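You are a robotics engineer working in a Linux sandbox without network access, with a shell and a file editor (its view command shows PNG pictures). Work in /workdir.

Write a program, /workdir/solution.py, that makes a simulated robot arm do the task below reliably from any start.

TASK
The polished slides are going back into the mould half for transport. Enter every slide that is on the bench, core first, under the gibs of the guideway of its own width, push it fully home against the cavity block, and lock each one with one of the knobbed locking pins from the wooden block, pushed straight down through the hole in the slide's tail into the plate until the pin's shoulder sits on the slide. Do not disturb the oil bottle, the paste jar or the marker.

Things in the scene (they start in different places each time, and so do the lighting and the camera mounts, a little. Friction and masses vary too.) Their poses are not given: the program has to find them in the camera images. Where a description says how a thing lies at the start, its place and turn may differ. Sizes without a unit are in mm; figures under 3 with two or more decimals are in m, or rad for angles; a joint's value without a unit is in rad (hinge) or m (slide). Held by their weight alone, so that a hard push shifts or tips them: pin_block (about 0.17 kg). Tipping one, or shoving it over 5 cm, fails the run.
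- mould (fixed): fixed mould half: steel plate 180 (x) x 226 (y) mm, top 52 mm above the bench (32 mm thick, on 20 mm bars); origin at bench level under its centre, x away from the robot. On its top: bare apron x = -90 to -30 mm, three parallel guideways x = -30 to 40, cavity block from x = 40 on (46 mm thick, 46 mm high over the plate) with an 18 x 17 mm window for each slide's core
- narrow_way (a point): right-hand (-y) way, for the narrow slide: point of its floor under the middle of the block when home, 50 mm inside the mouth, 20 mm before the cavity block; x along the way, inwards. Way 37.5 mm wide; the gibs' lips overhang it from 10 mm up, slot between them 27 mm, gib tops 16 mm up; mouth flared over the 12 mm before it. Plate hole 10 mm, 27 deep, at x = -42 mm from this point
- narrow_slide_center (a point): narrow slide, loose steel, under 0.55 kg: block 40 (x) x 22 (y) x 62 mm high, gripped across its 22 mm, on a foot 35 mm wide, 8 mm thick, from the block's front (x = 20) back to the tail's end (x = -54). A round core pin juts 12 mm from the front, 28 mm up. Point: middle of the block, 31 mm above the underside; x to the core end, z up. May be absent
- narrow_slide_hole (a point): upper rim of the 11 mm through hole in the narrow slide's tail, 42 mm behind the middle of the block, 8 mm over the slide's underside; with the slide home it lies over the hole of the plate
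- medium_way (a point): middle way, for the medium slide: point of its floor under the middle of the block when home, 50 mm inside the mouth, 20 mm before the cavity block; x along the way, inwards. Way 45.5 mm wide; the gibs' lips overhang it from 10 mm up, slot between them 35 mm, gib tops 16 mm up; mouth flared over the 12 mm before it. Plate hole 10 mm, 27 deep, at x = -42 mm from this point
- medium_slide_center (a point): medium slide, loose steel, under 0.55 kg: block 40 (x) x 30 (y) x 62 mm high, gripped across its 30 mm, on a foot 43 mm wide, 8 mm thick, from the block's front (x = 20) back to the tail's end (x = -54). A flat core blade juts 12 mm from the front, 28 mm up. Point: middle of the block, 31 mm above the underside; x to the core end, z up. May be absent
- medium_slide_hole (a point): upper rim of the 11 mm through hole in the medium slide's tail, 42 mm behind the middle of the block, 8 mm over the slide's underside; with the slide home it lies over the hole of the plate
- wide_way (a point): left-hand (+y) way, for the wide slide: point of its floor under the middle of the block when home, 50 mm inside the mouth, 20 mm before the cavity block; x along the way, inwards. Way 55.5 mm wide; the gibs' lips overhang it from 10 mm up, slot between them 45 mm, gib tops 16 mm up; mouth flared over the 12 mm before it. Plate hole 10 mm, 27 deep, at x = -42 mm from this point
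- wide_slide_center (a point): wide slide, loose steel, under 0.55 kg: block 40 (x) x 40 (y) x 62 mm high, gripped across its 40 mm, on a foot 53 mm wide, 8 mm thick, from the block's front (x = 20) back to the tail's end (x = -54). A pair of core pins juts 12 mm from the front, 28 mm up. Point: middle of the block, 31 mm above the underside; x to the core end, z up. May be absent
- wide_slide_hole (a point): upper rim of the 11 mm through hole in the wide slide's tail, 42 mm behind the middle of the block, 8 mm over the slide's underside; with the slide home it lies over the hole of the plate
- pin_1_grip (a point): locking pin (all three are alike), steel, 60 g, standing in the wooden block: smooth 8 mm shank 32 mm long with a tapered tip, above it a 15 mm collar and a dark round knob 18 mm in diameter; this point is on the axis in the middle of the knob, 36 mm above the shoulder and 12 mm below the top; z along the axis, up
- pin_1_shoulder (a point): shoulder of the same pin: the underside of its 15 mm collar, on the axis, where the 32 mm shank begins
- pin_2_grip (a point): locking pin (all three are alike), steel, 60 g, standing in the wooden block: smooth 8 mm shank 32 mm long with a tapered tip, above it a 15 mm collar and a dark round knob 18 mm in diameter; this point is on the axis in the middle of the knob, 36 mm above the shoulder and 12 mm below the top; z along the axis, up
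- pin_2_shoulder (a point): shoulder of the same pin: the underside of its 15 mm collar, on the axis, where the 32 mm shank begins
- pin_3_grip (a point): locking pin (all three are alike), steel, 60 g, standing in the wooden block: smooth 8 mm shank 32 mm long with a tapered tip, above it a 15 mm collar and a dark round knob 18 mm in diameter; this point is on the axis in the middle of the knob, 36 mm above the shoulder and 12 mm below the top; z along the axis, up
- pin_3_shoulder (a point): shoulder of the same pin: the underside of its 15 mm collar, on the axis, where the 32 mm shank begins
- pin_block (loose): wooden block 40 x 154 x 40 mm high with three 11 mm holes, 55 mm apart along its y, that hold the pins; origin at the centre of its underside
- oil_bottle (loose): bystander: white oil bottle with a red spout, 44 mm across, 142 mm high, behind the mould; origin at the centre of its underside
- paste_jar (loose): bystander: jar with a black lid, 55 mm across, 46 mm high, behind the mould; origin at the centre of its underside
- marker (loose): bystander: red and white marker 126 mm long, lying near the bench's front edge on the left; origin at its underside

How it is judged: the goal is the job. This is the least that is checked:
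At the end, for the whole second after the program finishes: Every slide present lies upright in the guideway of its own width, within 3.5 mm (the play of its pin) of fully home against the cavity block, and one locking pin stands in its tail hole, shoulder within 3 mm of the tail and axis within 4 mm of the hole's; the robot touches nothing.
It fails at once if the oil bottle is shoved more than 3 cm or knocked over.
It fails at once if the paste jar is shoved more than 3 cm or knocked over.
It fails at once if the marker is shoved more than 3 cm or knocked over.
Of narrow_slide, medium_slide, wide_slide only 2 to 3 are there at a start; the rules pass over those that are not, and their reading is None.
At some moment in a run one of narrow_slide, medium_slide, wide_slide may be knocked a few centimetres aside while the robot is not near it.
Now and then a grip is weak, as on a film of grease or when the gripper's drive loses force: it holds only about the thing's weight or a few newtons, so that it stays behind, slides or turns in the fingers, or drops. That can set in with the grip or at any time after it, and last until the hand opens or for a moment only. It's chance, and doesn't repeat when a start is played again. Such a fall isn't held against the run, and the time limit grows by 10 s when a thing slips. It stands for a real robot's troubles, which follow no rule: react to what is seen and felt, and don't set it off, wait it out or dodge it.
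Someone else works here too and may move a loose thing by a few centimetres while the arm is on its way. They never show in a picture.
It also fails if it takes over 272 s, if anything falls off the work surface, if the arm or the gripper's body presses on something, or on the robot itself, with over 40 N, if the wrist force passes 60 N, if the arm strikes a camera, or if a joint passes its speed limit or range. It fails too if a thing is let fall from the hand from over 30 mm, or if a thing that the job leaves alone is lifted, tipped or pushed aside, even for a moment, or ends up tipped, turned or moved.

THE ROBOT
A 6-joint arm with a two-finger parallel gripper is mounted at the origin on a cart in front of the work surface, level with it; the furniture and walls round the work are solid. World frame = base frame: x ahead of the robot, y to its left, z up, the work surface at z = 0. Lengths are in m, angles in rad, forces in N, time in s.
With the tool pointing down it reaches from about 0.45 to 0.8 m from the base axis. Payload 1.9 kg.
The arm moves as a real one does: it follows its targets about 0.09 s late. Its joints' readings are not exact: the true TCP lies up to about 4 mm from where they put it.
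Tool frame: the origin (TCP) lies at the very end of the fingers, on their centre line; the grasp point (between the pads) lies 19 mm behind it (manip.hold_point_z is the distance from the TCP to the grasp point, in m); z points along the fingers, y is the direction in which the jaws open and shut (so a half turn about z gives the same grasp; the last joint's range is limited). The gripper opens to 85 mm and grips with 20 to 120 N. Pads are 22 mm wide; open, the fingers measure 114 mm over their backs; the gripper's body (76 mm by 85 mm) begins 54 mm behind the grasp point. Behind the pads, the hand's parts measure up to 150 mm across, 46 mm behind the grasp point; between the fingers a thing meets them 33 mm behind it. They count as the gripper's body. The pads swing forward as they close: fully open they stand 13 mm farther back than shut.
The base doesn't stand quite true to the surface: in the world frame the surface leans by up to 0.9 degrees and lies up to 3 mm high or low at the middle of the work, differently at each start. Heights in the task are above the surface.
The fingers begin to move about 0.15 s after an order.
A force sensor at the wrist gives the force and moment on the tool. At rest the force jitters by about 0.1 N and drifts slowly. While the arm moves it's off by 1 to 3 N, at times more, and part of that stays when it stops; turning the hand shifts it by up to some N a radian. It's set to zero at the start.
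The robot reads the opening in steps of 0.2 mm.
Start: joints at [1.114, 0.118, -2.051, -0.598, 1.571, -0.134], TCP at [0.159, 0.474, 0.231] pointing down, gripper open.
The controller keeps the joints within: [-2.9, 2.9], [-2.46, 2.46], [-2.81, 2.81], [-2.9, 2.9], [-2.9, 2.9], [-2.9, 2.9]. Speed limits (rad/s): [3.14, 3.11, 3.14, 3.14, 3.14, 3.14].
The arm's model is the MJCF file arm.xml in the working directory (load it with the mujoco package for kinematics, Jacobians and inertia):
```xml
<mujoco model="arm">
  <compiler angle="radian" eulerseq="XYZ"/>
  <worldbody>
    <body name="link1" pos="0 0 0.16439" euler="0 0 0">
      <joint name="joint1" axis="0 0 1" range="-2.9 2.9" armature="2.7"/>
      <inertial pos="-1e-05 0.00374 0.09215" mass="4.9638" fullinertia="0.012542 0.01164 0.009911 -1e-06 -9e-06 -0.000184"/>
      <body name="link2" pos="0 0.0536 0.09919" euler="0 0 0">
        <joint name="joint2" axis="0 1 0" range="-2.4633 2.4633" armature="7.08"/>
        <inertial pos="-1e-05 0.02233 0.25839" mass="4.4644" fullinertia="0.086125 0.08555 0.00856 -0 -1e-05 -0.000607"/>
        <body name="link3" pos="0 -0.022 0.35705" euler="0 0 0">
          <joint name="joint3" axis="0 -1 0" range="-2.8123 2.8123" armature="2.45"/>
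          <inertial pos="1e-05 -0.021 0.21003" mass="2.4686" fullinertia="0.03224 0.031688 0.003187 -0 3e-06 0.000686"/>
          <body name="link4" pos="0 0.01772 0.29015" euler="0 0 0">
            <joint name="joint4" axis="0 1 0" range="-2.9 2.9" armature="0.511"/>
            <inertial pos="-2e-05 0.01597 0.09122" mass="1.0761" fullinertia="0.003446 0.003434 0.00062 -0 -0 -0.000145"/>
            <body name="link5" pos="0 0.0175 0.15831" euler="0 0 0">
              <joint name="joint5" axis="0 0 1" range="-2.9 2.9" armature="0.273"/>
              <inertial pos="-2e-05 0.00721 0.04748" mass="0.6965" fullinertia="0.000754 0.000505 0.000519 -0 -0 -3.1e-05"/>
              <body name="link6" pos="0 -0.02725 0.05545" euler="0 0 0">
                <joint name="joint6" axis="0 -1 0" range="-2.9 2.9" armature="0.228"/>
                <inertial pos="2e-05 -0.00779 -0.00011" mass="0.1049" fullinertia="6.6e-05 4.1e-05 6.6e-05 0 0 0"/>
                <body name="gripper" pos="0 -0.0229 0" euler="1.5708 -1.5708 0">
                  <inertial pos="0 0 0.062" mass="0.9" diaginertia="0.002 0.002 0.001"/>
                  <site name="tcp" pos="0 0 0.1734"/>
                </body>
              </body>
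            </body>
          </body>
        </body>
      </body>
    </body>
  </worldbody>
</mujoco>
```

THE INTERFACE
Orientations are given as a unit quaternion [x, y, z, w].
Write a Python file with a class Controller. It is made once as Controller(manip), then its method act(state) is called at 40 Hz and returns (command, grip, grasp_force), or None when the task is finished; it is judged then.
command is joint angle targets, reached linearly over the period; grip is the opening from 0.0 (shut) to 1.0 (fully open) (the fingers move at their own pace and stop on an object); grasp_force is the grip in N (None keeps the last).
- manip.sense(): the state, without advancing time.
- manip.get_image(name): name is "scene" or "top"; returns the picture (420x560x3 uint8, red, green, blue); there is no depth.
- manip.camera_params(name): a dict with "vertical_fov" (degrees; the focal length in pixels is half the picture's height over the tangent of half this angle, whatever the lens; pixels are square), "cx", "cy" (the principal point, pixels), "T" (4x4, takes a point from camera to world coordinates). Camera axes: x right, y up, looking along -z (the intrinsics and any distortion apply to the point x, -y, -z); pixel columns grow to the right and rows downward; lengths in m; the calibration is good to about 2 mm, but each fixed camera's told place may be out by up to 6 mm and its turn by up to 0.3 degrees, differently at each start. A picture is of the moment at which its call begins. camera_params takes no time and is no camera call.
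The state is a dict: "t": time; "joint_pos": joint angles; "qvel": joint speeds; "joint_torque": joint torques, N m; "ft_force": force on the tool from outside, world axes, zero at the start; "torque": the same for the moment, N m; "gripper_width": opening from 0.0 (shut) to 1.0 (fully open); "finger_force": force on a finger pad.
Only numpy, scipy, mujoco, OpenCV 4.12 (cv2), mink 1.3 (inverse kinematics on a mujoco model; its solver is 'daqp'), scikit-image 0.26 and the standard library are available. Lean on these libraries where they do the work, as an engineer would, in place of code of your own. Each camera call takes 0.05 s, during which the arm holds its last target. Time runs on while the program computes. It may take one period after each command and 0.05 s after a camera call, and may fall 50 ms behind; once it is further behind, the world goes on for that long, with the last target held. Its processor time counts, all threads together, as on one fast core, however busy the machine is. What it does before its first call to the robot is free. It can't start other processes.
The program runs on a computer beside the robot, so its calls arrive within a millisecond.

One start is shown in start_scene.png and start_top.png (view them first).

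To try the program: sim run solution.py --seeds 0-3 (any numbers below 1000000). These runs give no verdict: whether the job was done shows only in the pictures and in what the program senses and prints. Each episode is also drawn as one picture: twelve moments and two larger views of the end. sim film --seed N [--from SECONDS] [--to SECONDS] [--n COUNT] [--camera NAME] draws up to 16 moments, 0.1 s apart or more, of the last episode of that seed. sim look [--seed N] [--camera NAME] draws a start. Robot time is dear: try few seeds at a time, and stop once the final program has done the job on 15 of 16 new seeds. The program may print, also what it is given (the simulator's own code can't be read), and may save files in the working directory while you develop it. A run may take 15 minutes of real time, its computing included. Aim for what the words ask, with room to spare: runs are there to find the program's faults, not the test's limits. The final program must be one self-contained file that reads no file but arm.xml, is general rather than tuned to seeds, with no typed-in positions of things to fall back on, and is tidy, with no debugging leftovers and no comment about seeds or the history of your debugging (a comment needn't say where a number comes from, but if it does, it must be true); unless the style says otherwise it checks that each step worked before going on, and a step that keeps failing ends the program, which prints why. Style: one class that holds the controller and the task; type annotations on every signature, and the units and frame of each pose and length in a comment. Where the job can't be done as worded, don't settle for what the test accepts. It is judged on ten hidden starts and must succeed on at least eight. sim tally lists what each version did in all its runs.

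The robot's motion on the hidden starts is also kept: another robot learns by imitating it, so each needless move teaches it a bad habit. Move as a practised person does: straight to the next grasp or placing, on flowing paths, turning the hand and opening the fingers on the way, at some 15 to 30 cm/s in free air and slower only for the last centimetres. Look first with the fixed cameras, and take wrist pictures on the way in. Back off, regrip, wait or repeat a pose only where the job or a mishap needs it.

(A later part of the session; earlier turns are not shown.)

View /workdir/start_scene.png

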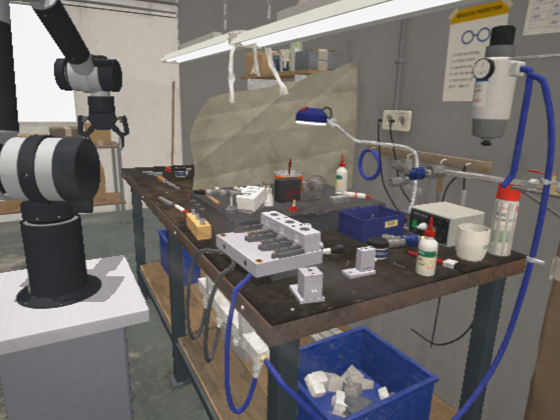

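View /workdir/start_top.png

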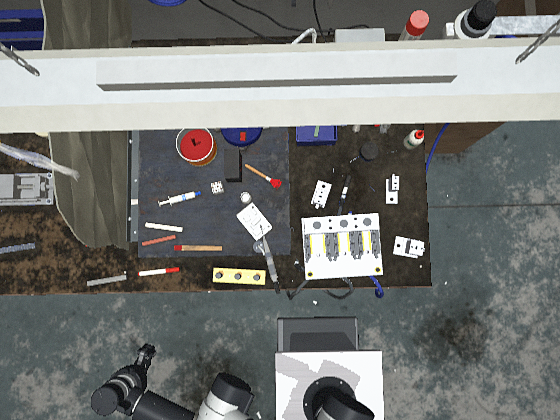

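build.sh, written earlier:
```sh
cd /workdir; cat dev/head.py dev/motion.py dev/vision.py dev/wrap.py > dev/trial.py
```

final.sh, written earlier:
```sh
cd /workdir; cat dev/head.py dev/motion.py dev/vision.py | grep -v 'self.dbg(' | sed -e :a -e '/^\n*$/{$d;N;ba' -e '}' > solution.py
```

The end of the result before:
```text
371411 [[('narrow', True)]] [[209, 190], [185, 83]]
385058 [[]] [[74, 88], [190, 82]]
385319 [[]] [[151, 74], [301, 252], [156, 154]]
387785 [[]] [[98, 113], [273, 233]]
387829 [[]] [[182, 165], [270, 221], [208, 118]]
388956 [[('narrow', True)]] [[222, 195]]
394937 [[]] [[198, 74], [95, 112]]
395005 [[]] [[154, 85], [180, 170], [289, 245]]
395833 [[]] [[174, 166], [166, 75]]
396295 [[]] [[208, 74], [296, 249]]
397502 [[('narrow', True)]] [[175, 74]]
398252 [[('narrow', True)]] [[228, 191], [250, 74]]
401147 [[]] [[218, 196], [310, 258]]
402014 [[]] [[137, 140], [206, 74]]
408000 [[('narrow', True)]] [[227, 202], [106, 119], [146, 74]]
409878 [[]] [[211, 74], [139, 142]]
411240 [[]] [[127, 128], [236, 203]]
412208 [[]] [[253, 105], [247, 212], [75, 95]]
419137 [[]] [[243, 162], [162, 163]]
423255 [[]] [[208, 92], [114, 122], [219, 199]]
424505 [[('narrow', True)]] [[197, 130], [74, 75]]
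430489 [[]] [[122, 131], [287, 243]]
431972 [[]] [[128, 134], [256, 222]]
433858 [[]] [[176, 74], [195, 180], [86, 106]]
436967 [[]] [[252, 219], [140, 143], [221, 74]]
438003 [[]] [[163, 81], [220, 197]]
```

```bash
cd /tmp; python - <<'E'
from ed import F
m=F('motion.py'); m.r("swerve = (0.075 - gap).clip(0) * self","swerve = 0.015 * np.logaddexp(0, (0.070 - gap) / 0.015) * self")
m.r(" * self._ease((z - 0.085) / 0.035)\n","\n"); m.r("route[:, :2] += away * swerve[:, None]","route[:, :2] += away * (swerve * self._ease((z - 0.085) / 0.035))[:, None]"); m.w()
E
cd /workdir; sh dev/final.sh; sh dev/build.sh; awk 'length>100' solution.py; cd dev; cat > t11.py <<'E'
import os; os.chdir('/workdir')
from t4 import *
for k in('397502','394937','412208','424505'):
    c,d=make(k)
    for n in c.loose:
        p=c._plan_grasp(n,c.poses[n])
        if p:
            R=c._timed(c._route(p[0],.019,.126),gently=(0,.042)); print(k,n,[int(1e3*c._beside(o,R[R[:,2]>.12])[1].min()) for o in S.OVERHANGS],(np.linalg.norm(np.diff(R[:,:3],axis=0),axis=1)*4000)[::6].round().astype(int))
E
python t11.py; cd ..; sim run solution.py --seeds 408
```

```text
397502 medium [173, 70] [ 3 16 28 28 29 29 29 29 29 29 29 29 25 19 21 22 16 15 19 18 22 17 25 17  7  5  5  5  5  5]
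394937 medium [199, 74] [ 2 14 25 25 25 25 25 26 26 26 26 26 26 26 26 19 26 20 13 21 27 19 22 15  6  5  5  5  5  3]
394937 narrow [98, 112] [ 3 17 30 30 30 30 30 30 30 30 30 30 30 23 14 21 19 15 15 28 30 30 30 29 20 10  5  5  5  5  5]
412208 wide [253, 106] [ 3 17 30 30 30 30 30 30 30 30 30 30 30 24 15 20 29 24 20 10  5  5  5  5  5]
412208 medium [246, 212] [ 3 16 28 28 28 28 28 28 28 28 28 27 18 17 23 17 19 28 28 28 28 28 28 28 25 18  9  5  5  5  5  5]
412208 narrow [82, 98] [ 3 15 26 26 26 27 27 27 27 27 27 27 27 27 27 20 12 23 19 11 21 27 28 27 25 28 28 24 16  7  5  5  5  5  5]
424505 narrow [197, 130] [ 3 17 29 30 30 30 30 30 30 30 30 30 30 25 17 14 22 14 15 28 20 10  5  5  5  5  5]
424505 medium [73, 82] [ 3 15 27 28 28 28 28 28 28 28 28 28 28 24 26 20 14 25 16 16 28 28 23 19 25 24 28 19 10  5  5  5  5  5]
seed 408: ran (48.91 s, 0.51 s of it while the program computed)
  peaks (forces smoothed over 0.04 s; joint_speed as a share of its limit): {'wrist_N': 28.46, 'joint_speed': 0.59}; upsets: ['narrow_slide was moved 26 mm at 3.7 s', 'narrow_slide knocked at 33.3 s']
  printed:
    18.1 s: the grip is weak, taking it afresh
    18.4 s, entering the narrow slide: it slipped out of the fingers
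    done: medium, narrow home and locked
seed 408 drawn, picture: /workdir/pics/film_72_408.png
1 run
```

```bash
cd /tmp; python - <<'E'
from ed import F
m=F('motion.py'); m.r("np.linspace(0, 1, 30)","np.linspace(0, 1, 300)"); m.r("z[:30]","z[:len(t)]"); m.r("z[-30:]","z[-len(t):]"); m.w()
E
cd /workdir; sh dev/final.sh; sh dev/build.sh; python dev/t11.py; sed -n '/def _route/,/def _beside/p' solution.py
```

```text
397502 medium [173, 71] [ 3 16 28 28 29 29 29 29 29 29 29 29 29 28 29 29 30 28 18 27 18  9  5  5  5  5  5]
394937 medium [200, 74] [ 2 14 25 25 25 25 25 26 26 26 26 26 26 26 26 26 27 26 28 27 26 18 10  5  5  5  5  5]
394937 narrow [98, 112] [ 3 17 30 30 30 30 30 30 30 30 30 30 30 28 26 30 22 30 30 30 30 29 20 10  5  5  5  5  5]
412208 wide [254, 106] [ 3 17 30 30 30 30 30 30 30 30 30 30 30 29 27 30 25 20 11  5  5  5  5  5]
412208 medium [246, 212] [ 3 16 28 28 28 28 28 28 28 28 28 28 26 29 26 28 28 28 28 28 28 28 28 20 12  5  5  5  5  5  3]
412208 narrow [83, 98] [ 3 15 26 26 26 26 27 27 27 27 27 27 27 27 27 26 28 28 23 27 27 27 27 28 28 26 17  9  5  5  5  5  5]
424505 narrow [197, 130] [ 3 17 29 30 30 30 30 30 30 30 30 30 30 30 24 30 23 30 21 12  5  5  5  5  5  2]
424505 medium [73, 82] [ 3 15 28 28 28 28 28 28 28 28 28 28 28 28 28 25 29 22 28 28 28 28 29 29 22 13  5  5  5  5  5  3]
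    def _route(self, goal: Array, hang: float, least: float = 0.0, skip: str = "") -> Array:
        """Hand poses from the target to goal: up, round the base, and down.  In between, the hand
        is at least least (m) high and what reaches hang (m) below it clears all but slide skip."""
        start, t = self.target, np.linspace(0, 1, 300)
        bend = min(0.5, 0.07 / (np.linalg.norm(goal[:2] - start[:2]) + 1e-6))
        along = np.r_[bend * t ** 2, bend + (1 - 2 * bend) * t, 1 - bend * (1 - t) ** 2]
        a, b = (np.r_[np.hypot(*p[:2]), np.arctan2(p[1], p[0]), p[3:]] for p in (start, goal))
        radius, angle, yaw, lean = (a + np.outer(along, b - a)).T
        track = np.c_[radius * np.cos(angle), radius * np.sin(angle)]

        tops = [solid[3] for solid in self._solids(skip) if self._gaps(solid, track).min() < 0.07]
        height = max(least, max(tops, default=0.0) + hang + 0.022)
        over_clutter = self._ease((np.maximum(track[:, 1], goal[1]) - CLUTTER_Y) / 0.08 + 1)
        z = height + max(0.0, CLUTTER_TOP + hang + 0.018 - height) * over_clutter
        z += max(0.0, start[2] - z[0]) * (1 - self._ease(along))
        z += max(0.0, goal[2] - z[-1]) * self._ease(along)
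        z[:len(t)] -= min(0.04, z[0] - start[2]) * (1 - t) ** 2
        z[-len(t):] -= min(0.04, z[-1] - goal[2]) * t ** 2
        route = np.c_[track, z, yaw, lean]
        for overhang in OVERHANGS:      # swerve, except at the bottom, to leave the knuckles room
            away, gap = self._beside(overhang, route)
            swerve = 0.015 * np.logaddexp(0, (0.070 - gap) / 0.015)
            route[:, :2] += away * (swerve * self._ease((z - 0.085) / 0.035))[:, None]
        return np.r_[[start], route, [goal]]

    @staticmethod
    def _beside(overhang: Array, poses: Array) -> tuple[Array, Array]:
```

```bash
cd /workdir; md5sum solution.py; sim run solution.py --seeds 500-503 | grep -v drawn
```

```text
aee70fbfb4acaa65b6532e38c20faf91  solution.py
seed 500: ran (39.03 s, 0.51 s of it while the program computed)
  peaks (forces smoothed over 0.04 s; joint_speed as a share of its limit): {'wrist_N': 28.03, 'joint_speed': 0.49}; upsets: ['narrow_slide was moved 22 mm at 3.9 s']
  printed:
    done: wide, narrow home and locked
seed 501: ran (54.42 s, 0.62 s of it while the program computed)
  peaks (forces smoothed over 0.04 s; joint_speed as a share of its limit): {'wrist_N': 24.92, 'joint_speed': 0.6}; upsets: ['wide_slide knocked at 20.1 s']
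  printed:
    done: wide, medium, narrow home and locked
seed 502: ran (60.44 s, 0.64 s of it while the program computed)
  peaks (forces smoothed over 0.04 s; joint_speed as a share of its limit): {'wrist_N': 29.95, 'joint_speed': 0.6}; upsets: ['narrow_slide was moved 20 mm at 2.9 s', 'narrow_slide knocked at 50.9 s']
  printed:
    done: wide, medium, narrow home and locked
seed 503: ran (36.9 s, 0.53 s of it while the program computed)
  peaks (forces smoothed over 0.04 s; joint_speed as a share of its limit): {'wrist_N': 33.39, 'joint_speed': 0.38}
  printed:
    done: wide, medium home and locked
4 run
```

```bash
cd /workdir; sim run solution.py --seeds 504-507 | grep -v drawn
```

```text
seed 504: ran (53.54 s, 0.52 s of it while the program computed)
  peaks (forces smoothed over 0.04 s; joint_speed as a share of its limit): {'wrist_N': 28.12, 'joint_speed': 0.47}; upsets: ['narrow_slide knocked at 46.7 s']
  printed:
    done: wide, medium, narrow home and locked
seed 505: ran (36.51 s, 0.43 s of it while the program computed)
  peaks (forces smoothed over 0.04 s; joint_speed as a share of its limit): {'wrist_N': 29.6, 'joint_speed': 0.36}; upsets: ['wide_slide knocked at 27.1 s']
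  printed:
    done: wide, medium home and locked
seed 506: ran (41.23 s, 0.42 s of it while the program computed)
  peaks (forces smoothed over 0.04 s; joint_speed as a share of its limit): {'wrist_N': 30.53, 'joint_speed': 0.51}; upsets: ['medium_slide was moved 34 mm at 6.7 s', 'wide_slide knocked at 31.8 s']
  printed:
    5.2 s, entering the wide slide: it slipped out of the fingers
    done: wide, medium home and locked
seed 507: ran (68.08 s, 0.65 s of it while the program computed)
  peaks (forces smoothed over 0.04 s; joint_speed as a share of its limit): {'wrist_N': 27.19, 'joint_speed': 0.53}; upsets: ['medium_slide knocked at 21.7 s']
  printed:
    the medium slide is not home
    32.2 s, locking the wide slide: a slide has been shifted
    42.0 s, locking the wide slide: it slipped out of the fingers
    done: wide, medium, narrow home and locked
4 run
```

```bash
cd /workdir; sim run solution.py --seeds 508-511 | grep -v drawn;  python dev/ends.py 500 501 502 503; cp pics/ends.png pics/ends1.png; python dev/ends.py 504 505 506 507; sim tally | tail -1
```

View /workdir/pics/ends1.png

View /workdir/pics/ends.png

```text
seed 508: ran (56.59 s, 0.72 s of it while the program computed)
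  peaks (forces smoothed over 0.04 s; joint_speed as a share of its limit): {'wrist_N': 30.94, 'joint_speed': 0.55}; upsets: ['narrow_slide was moved 34 mm at 12.3 s']
  printed:
    done: wide, medium, narrow home and locked
seed 509: ran (39.3 s, 0.38 s of it while the program computed)
  peaks (forces smoothed over 0.04 s; joint_speed as a share of its limit): {'wrist_N': 23.45, 'joint_speed': 0.49}; upsets: ['narrow_slide knocked at 19.9 s']
  printed:
    22.2 s: the grip is weak, taking it afresh
    done: medium, narrow home and locked
seed 510: ran (40.69 s, 0.49 s of it while the program computed)
  peaks (forces smoothed over 0.04 s; joint_speed as a share of its limit): {'wrist_N': 35.88, 'joint_speed': 0.57}; upsets: ['medium_slide knocked at 39.3 s']
  printed:
    done: medium, narrow home and locked
seed 511: ran (55.95 s, 0.72 s of it while the program computed)
  peaks (forces smoothed over 0.04 s; joint_speed as a share of its limit): {'wrist_N': 31.81, 'joint_speed': 0.53}
  printed:
    done: wide, medium, narrow home and locked
4 run
version 19, solution.py as it stands: 12 runs, on seeds 500-511; peak wrist force 36 N, highest fall 26 mm, largest shift of a thing to be left alone 4 mm
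```

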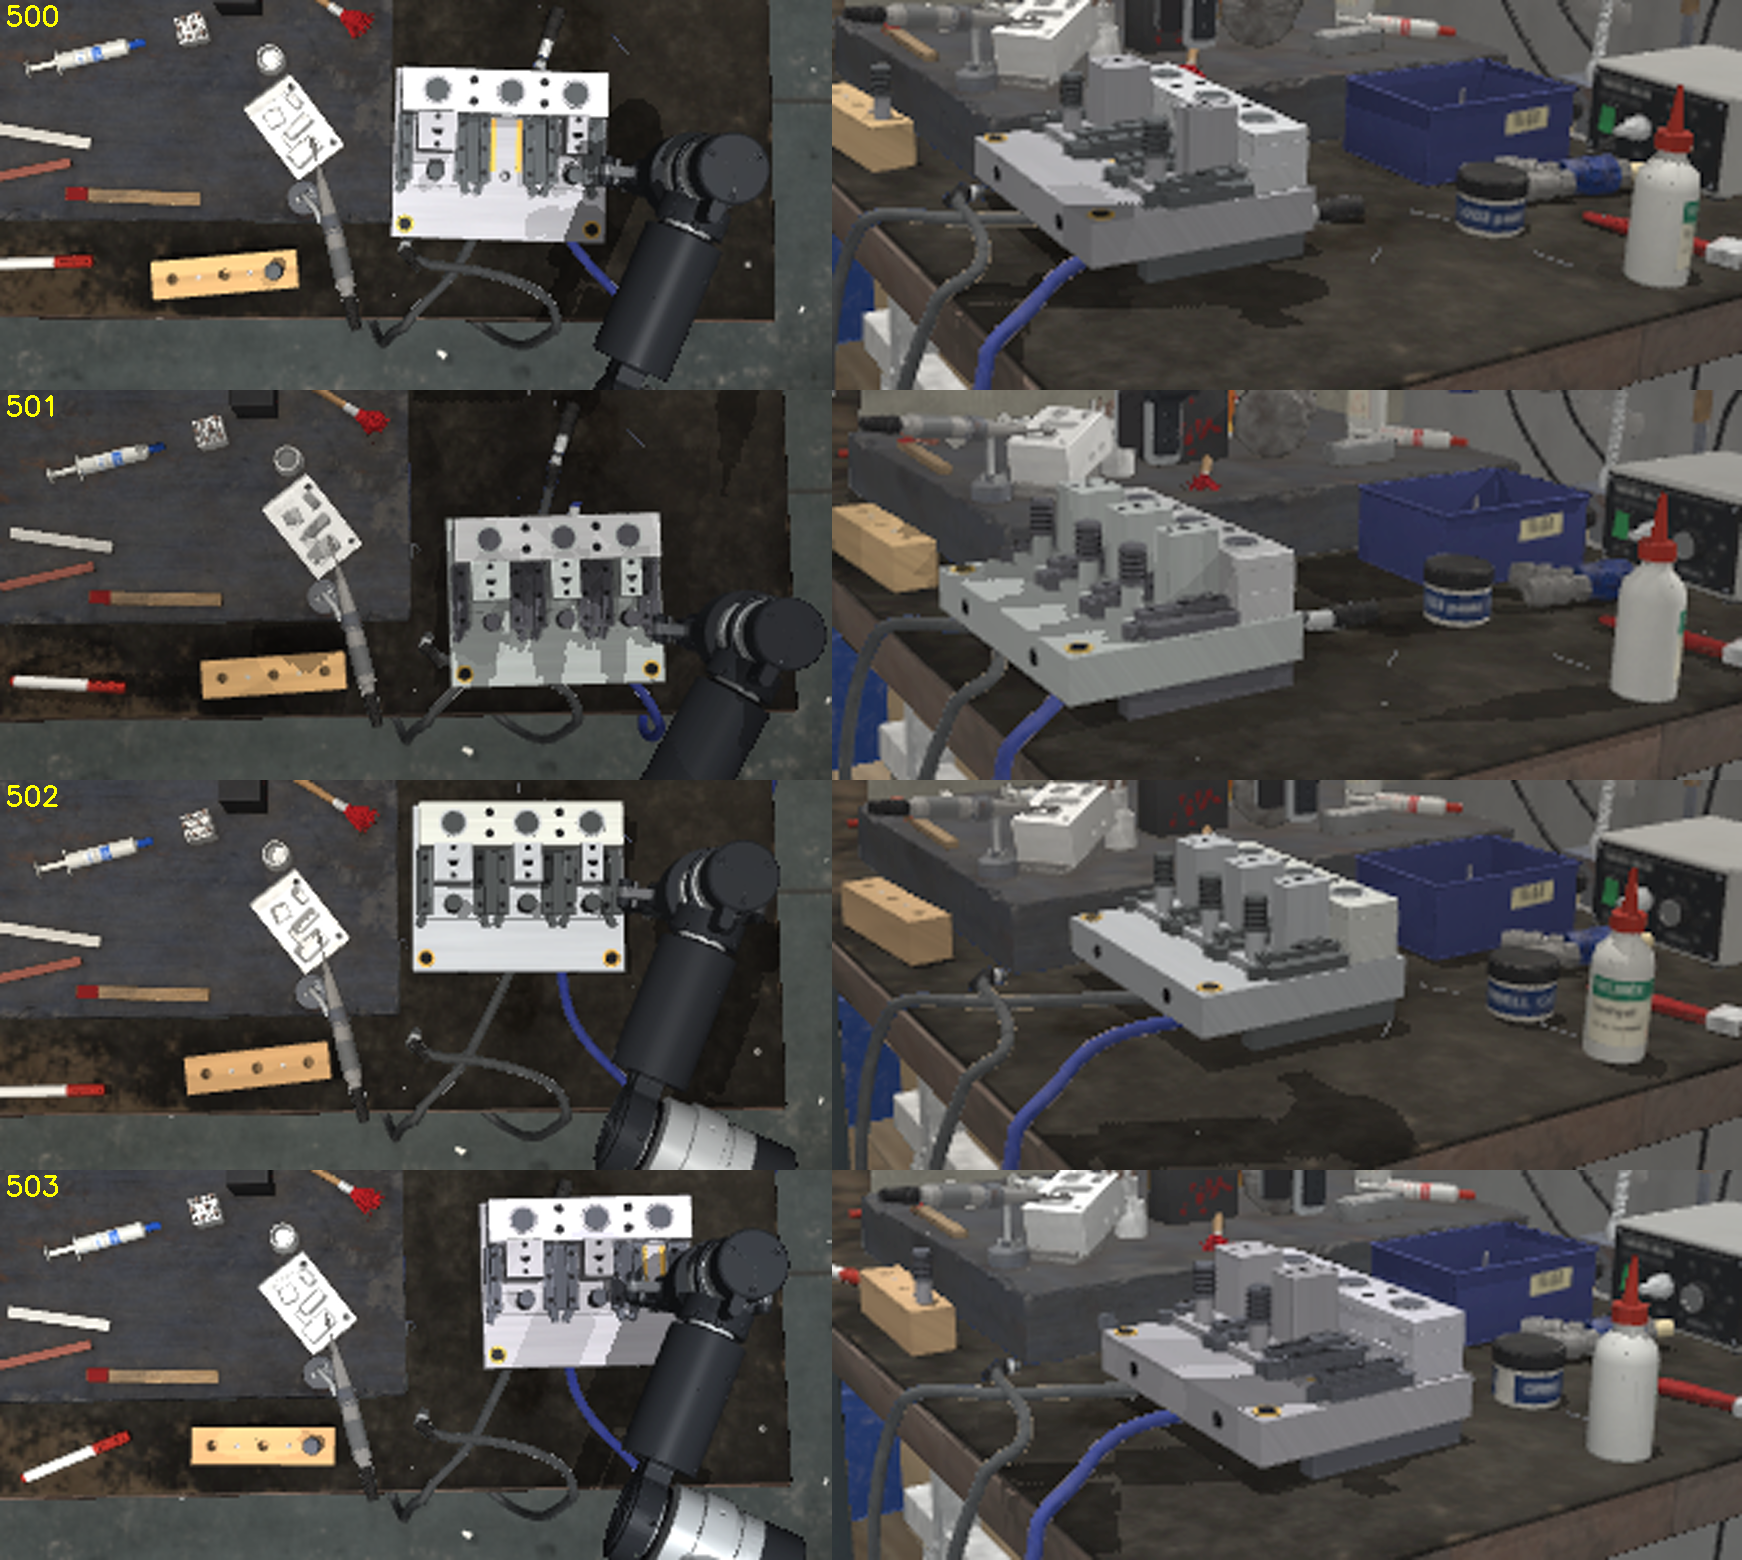

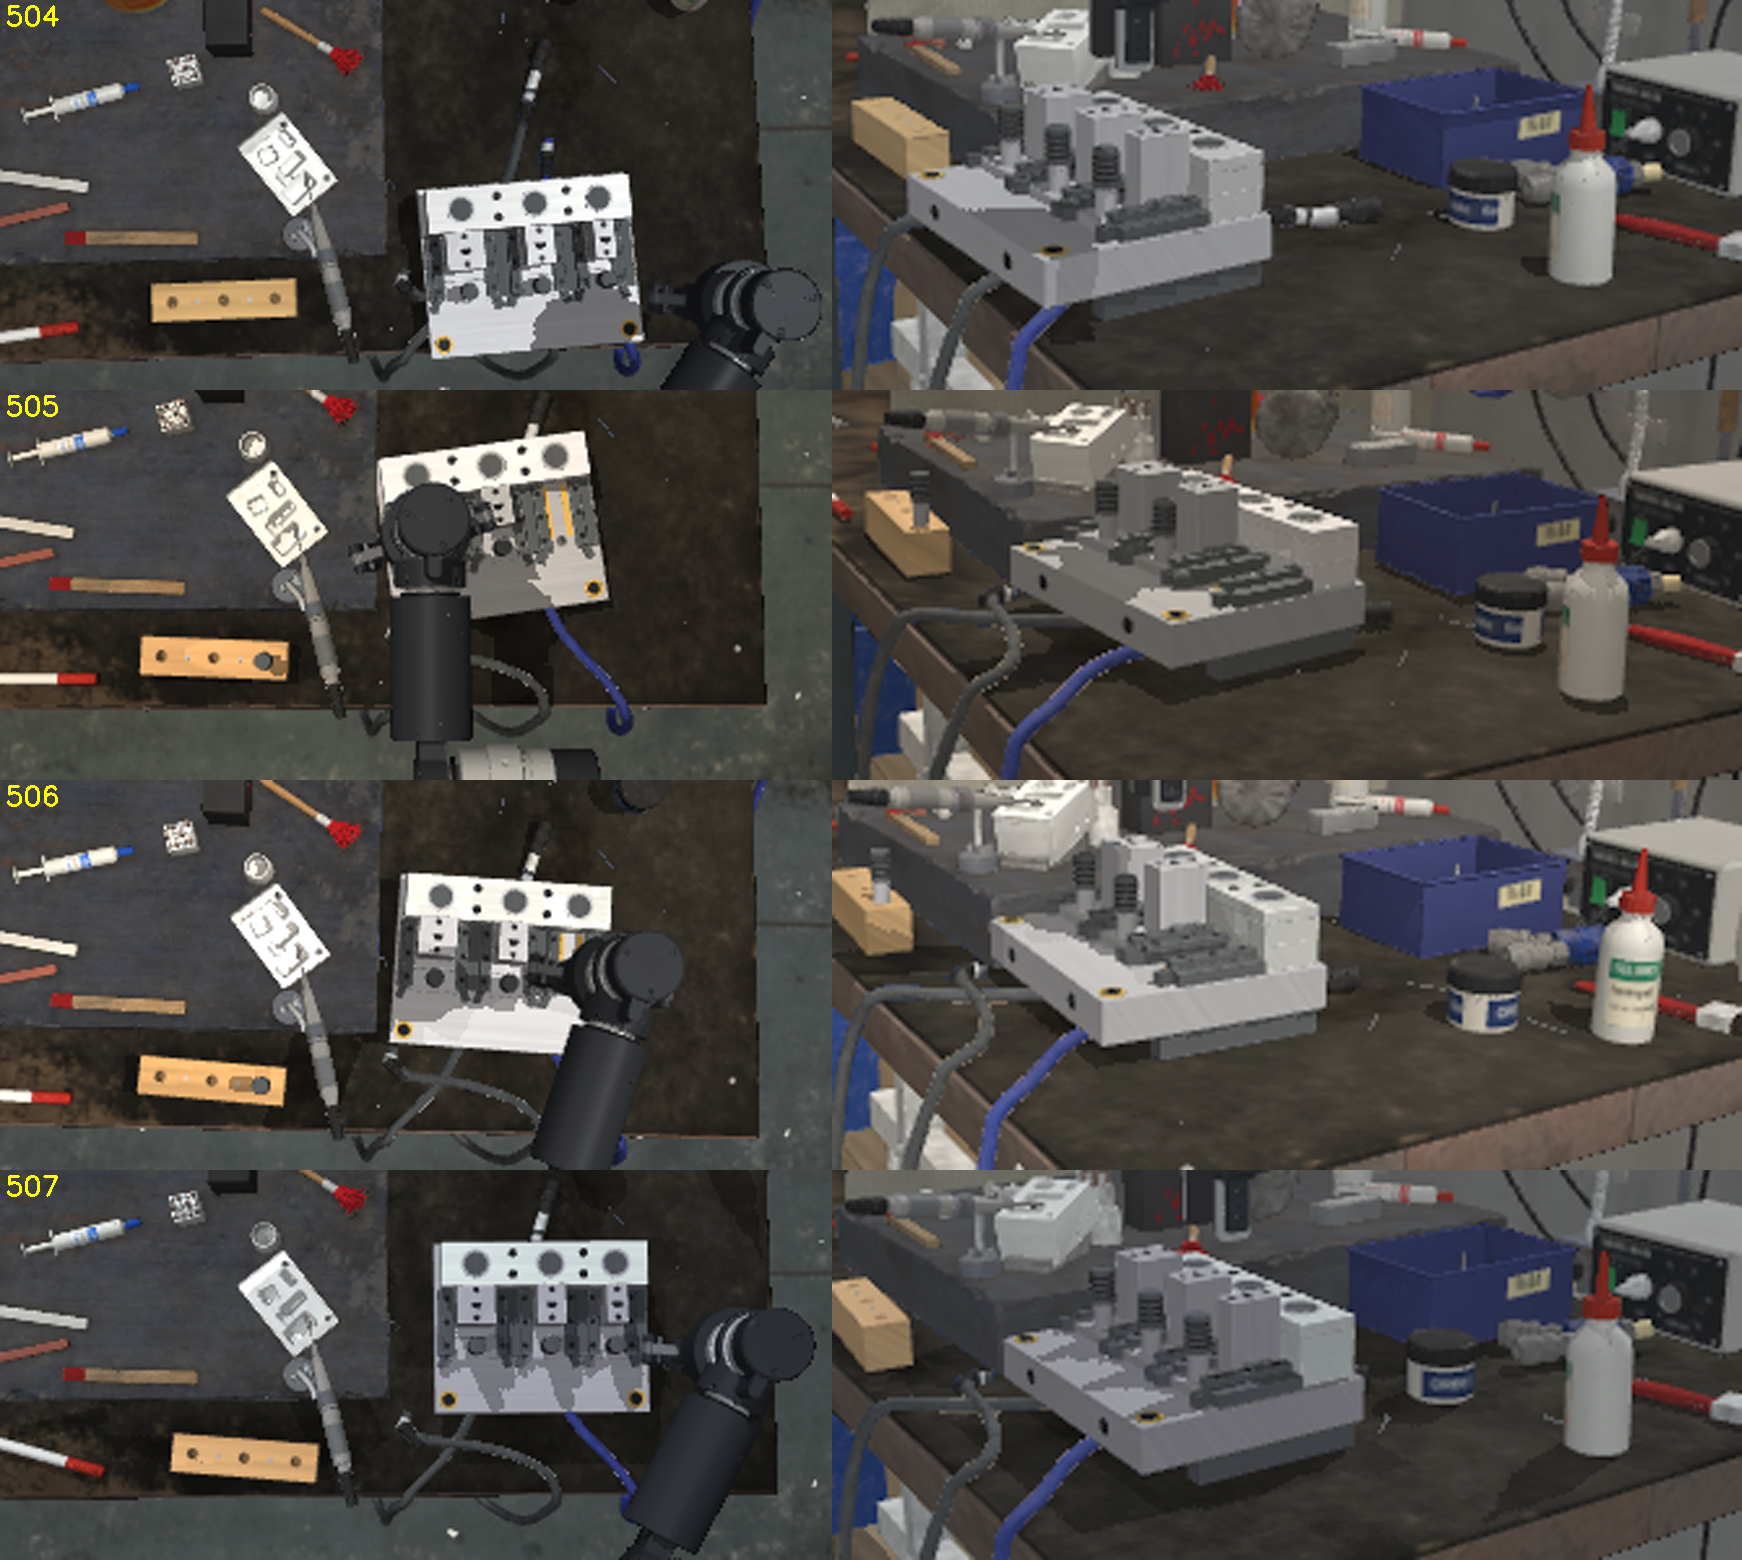

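```bash
cd /workdir; sim run solution.py --seeds 512-515 | grep -v drawn;  python dev/ends.py 508 509 510 511; cp pics/ends.png pics/ends1.png; python dev/ends.py 512 513 514 515; sim tally; md5sum solution.py
```

View /workdir/pics/ends1.png

View /workdir/pics/ends.png

```text
seed 512: ran (58.66 s, 0.53 s of it while the program computed)
  peaks (forces smoothed over 0.04 s; joint_speed as a share of its limit): {'wrist_N': 30.97, 'joint_speed': 0.6}; upsets: ['medium_slide knocked at 49.7 s']
  printed:
    done: wide, medium, narrow home and locked
seed 513: ran (57.58 s, 0.51 s of it while the program computed)
  peaks (forces smoothed over 0.04 s; joint_speed as a share of its limit): {'wrist_N': 35.73, 'joint_speed': 0.6}; upsets: ['narrow_slide was moved 31 mm at 11.3 s']
  printed:
    done: wide, medium, narrow home and locked
seed 514: ran (52.63 s, 0.53 s of it while the program computed)
  peaks (forces smoothed over 0.04 s; joint_speed as a share of its limit): {'wrist_N': 27.79, 'joint_speed': 0.46}
  printed:
    done: wide, medium, narrow home and locked
seed 515: ran (61.38 s, 0.55 s of it while the program computed)
  peaks (forces smoothed over 0.04 s; joint_speed as a share of its limit): {'wrist_N': 33.88, 'joint_speed': 0.5}; upsets: ['medium_slide knocked at 35.6 s']
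  printed:
    the medium slide is not home
    36.4 s, locking the medium slide: a slide has been shifted
    45.0 s: the grip is weak, taking it afresh
    done: wide, medium, narrow home and locked
4 run
versions 1-7: 37 runs
version 8, dev/inject.py: 2 runs, on seeds 19,22; peak wrist force 48 N, highest fall 17 mm, largest shift of a thing to be left alone 7 mm
version 9, dev/inject.py: 1 runs, on seeds 19; peak wrist force 36 N, highest fall 21 mm, largest shift of a thing to be left alone 0 mm
version 10, solution.py: 4 runs, on seeds 100-103; peak wrist force 46 N, highest fall 0 mm, largest shift of a thing to be left alone 8 mm
version 11, dev/trial.py: 2 runs, on seeds 102-103; peak wrist force 47 N, highest fall 0 mm, largest shift of a thing to be left alone 8 mm
version 12, dev/trial.py: 2 runs, on seeds 102-103; peak wrist force 30 N, highest fall 14 mm, largest shift of a thing to be left alone 8 mm
version 13, solution.py: 4 runs, on seeds 200-203; peak wrist force 35 N, highest fall 0 mm, largest shift of a thing to be left alone 2 mm
version 14, solution.py: 4 runs, on seeds 204-207; peak wrist force 34 N, highest fall 0 mm, largest shift of a thing to be left alone 8 mm
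version 15, dev/trial.py: 1 runs, on seeds 205; peak wrist force 2 N, highest fall 0 mm, largest shift of a thing to be left alone 0 mm
version 16, solution.py: 13 runs, on seeds 205,400-411; peak wrist force 49 N, highest fall 29 mm, largest shift of a thing to be left alone 3 mm
version 17, dev/trial.py: 1 runs, on seeds 408; peak wrist force 49 N, highest fall 0 mm, largest shift of a thing to be left alone 0 mm
version 18, solution.py: 1 runs, on seeds 408; peak wrist force 28 N, highest fall 0 mm, largest shift of a thing to be left alone 1 mm
version 19, solution.py as it stands: 16 runs, on seeds 500-515; peak wrist force 36 N, highest fall 26 mm, largest shift of a thing to be left alone 4 mm
aee70fbfb4acaa65b6532e38c20faf91  solution.py
```

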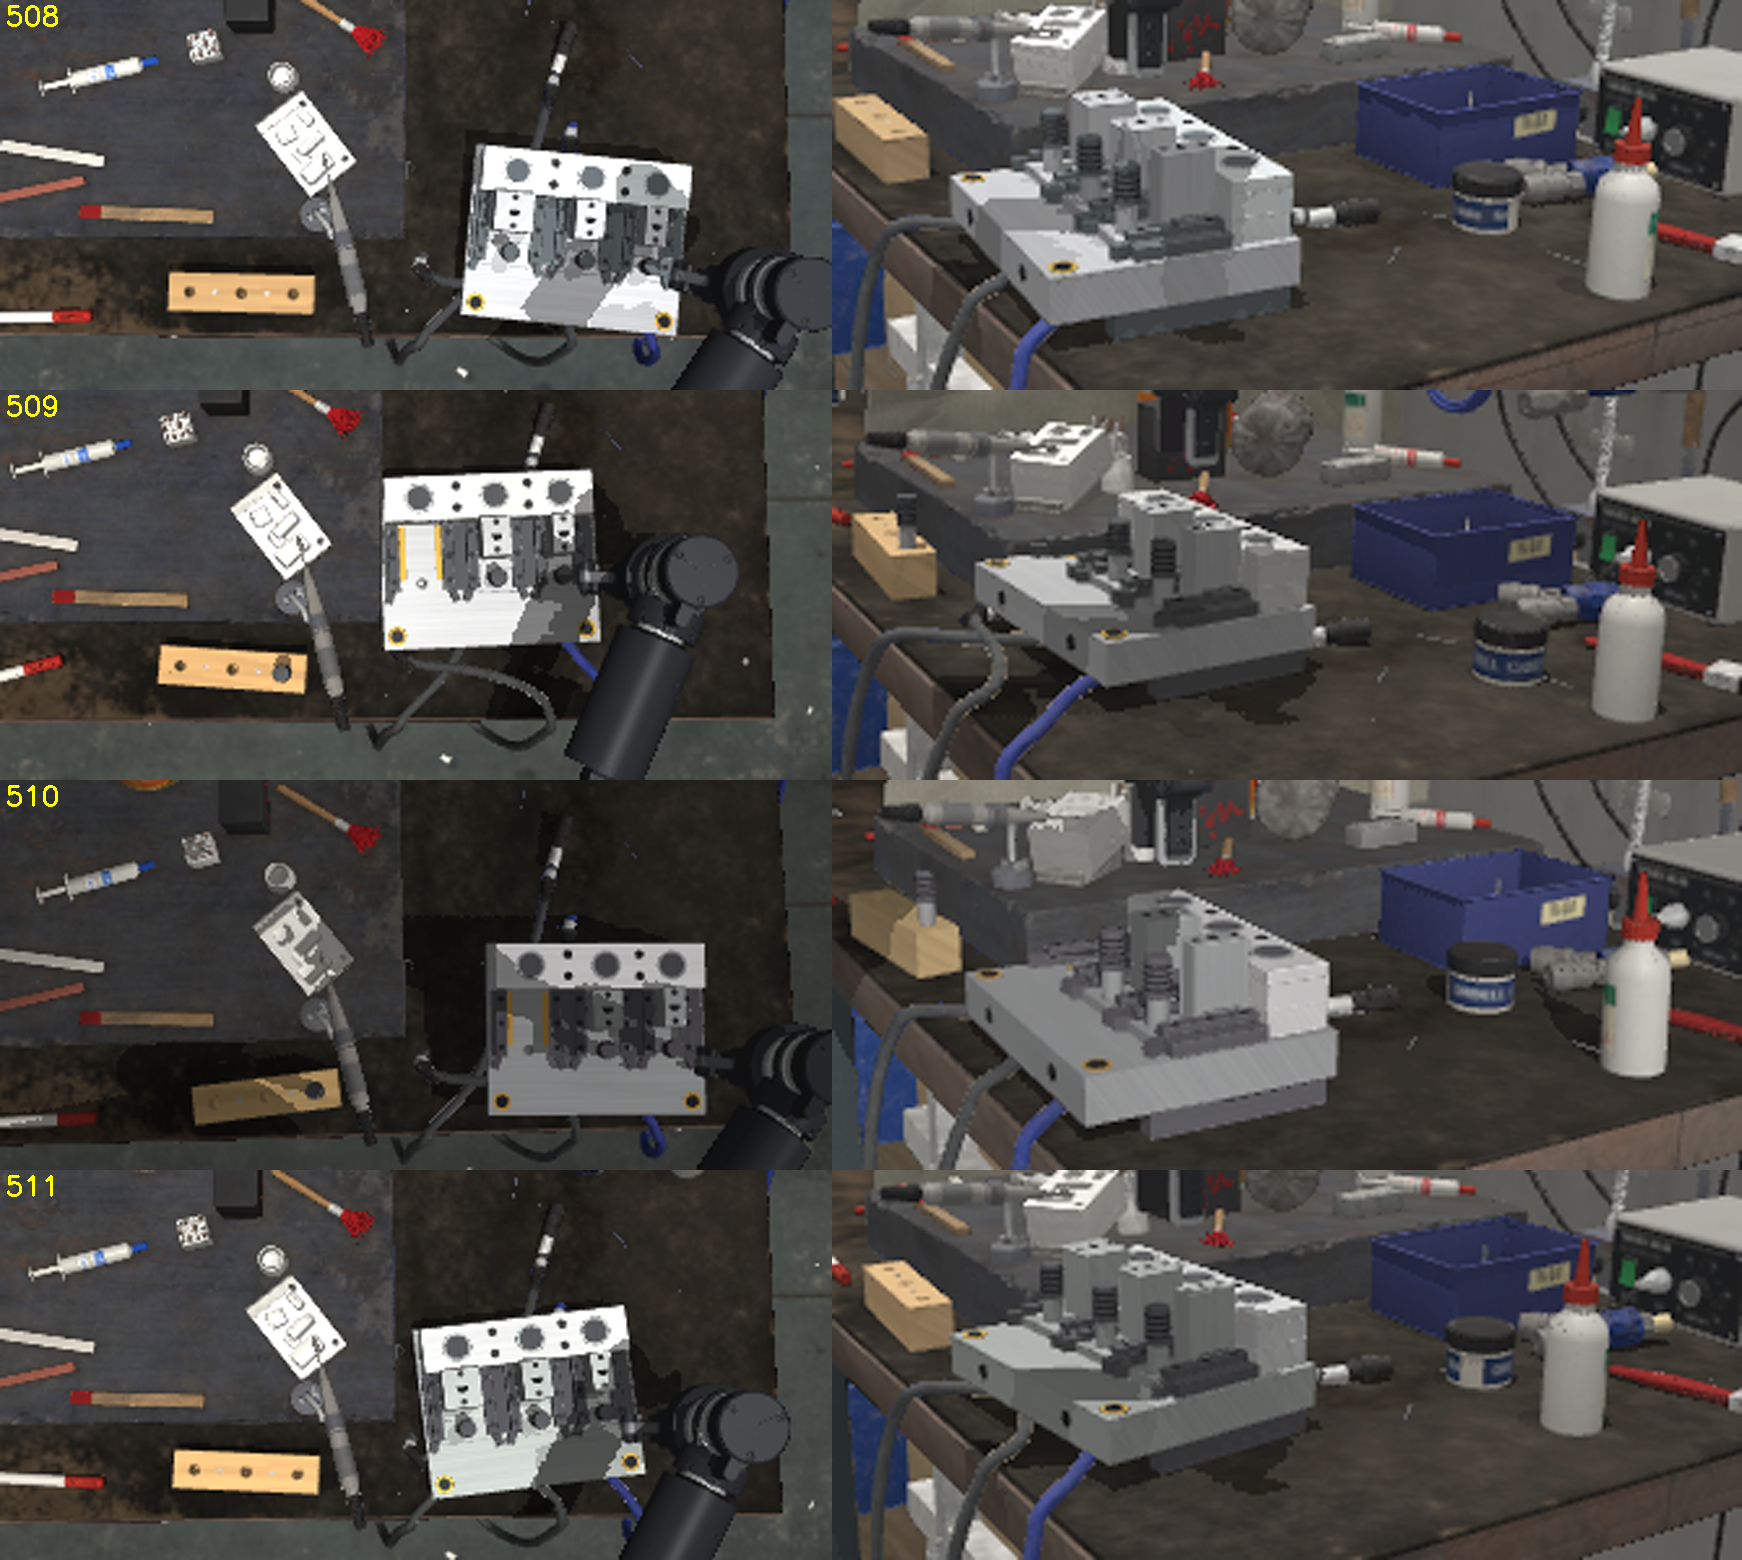

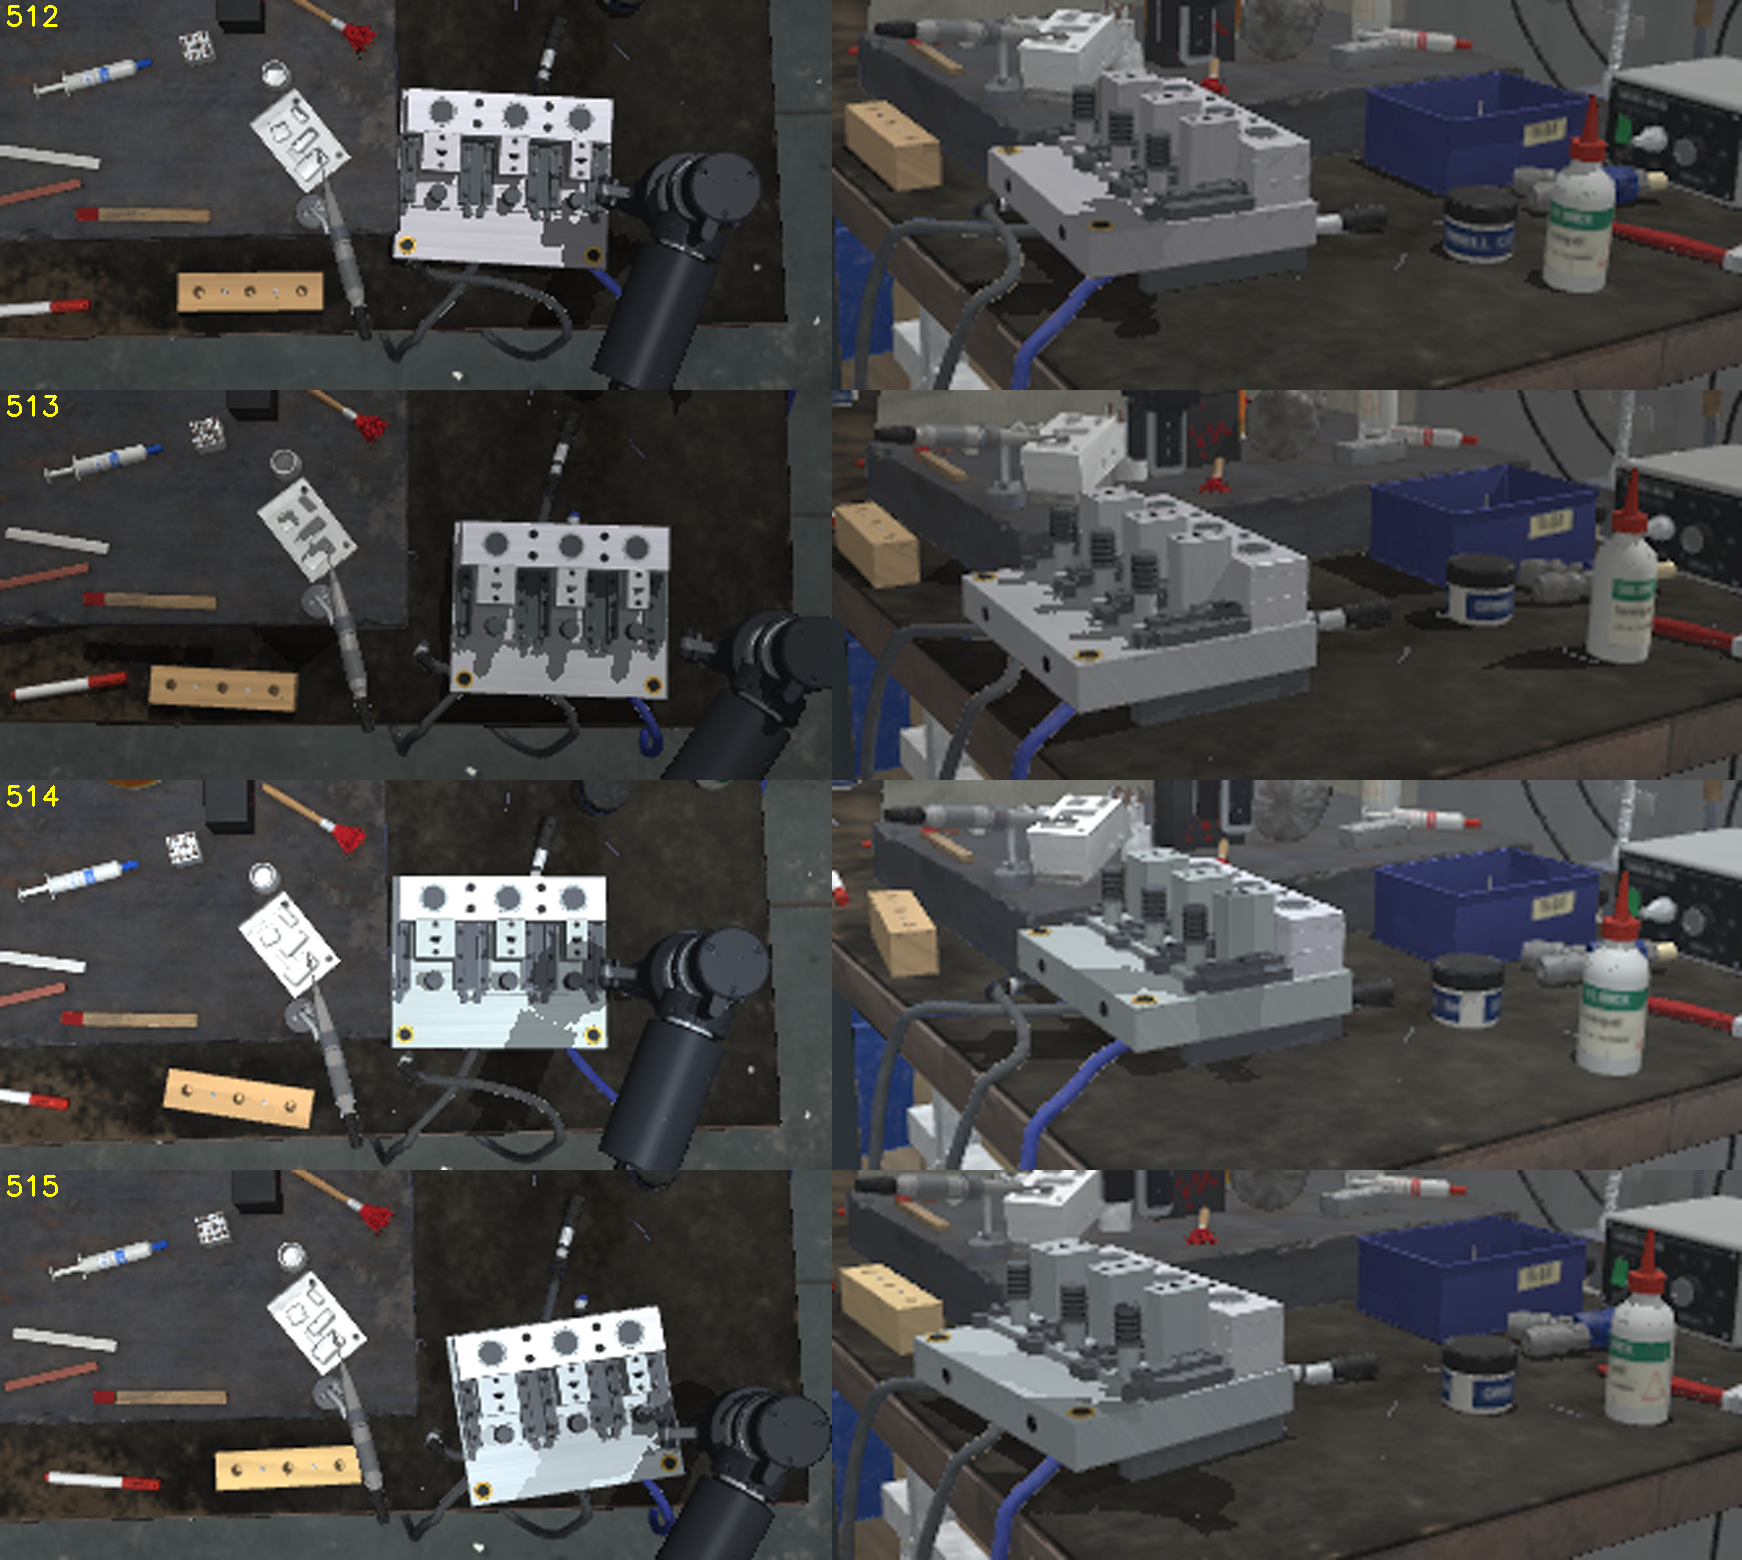

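```bash
cd /workdir; python - <<'E'
import re,ast
s=open('solution.py').read(); t=ast.parse(s)
names={n.id for st in t.body if isinstance(st,ast.Assign) for n in ast.walk(st.targets[0]) if isinstance(n,ast.Name)}|{f.name for f in ast.walk(t) if isinstance(f,ast.FunctionDef)}|set(re.findall(r'self\.(\w+)',s))|{a.asname or a.name for i in t.body if isinstance(i,(ast.Import,ast.ImportFrom)) for a in i.names}
print('unused',[n for n in names if len(re.findall(r'\b'+n+r'\b',s))<2],'classes',sum(isinstance(n,ast.ClassDef) for n in ast.walk(t)))
print('unannotated',[f.name for f in ast.walk(t) if isinstance(f,ast.FunctionDef) and (f.returns is None or any(a.annotation is None and a.arg!='self' for a in f.args.args))])
print(re.findall(r'dbg|seed|open\(|pickle',s), max(map(len,s.splitlines())))
E
```

```text
unused ['__init__', 'act'] classes 1
unannotated []
[] 100
```

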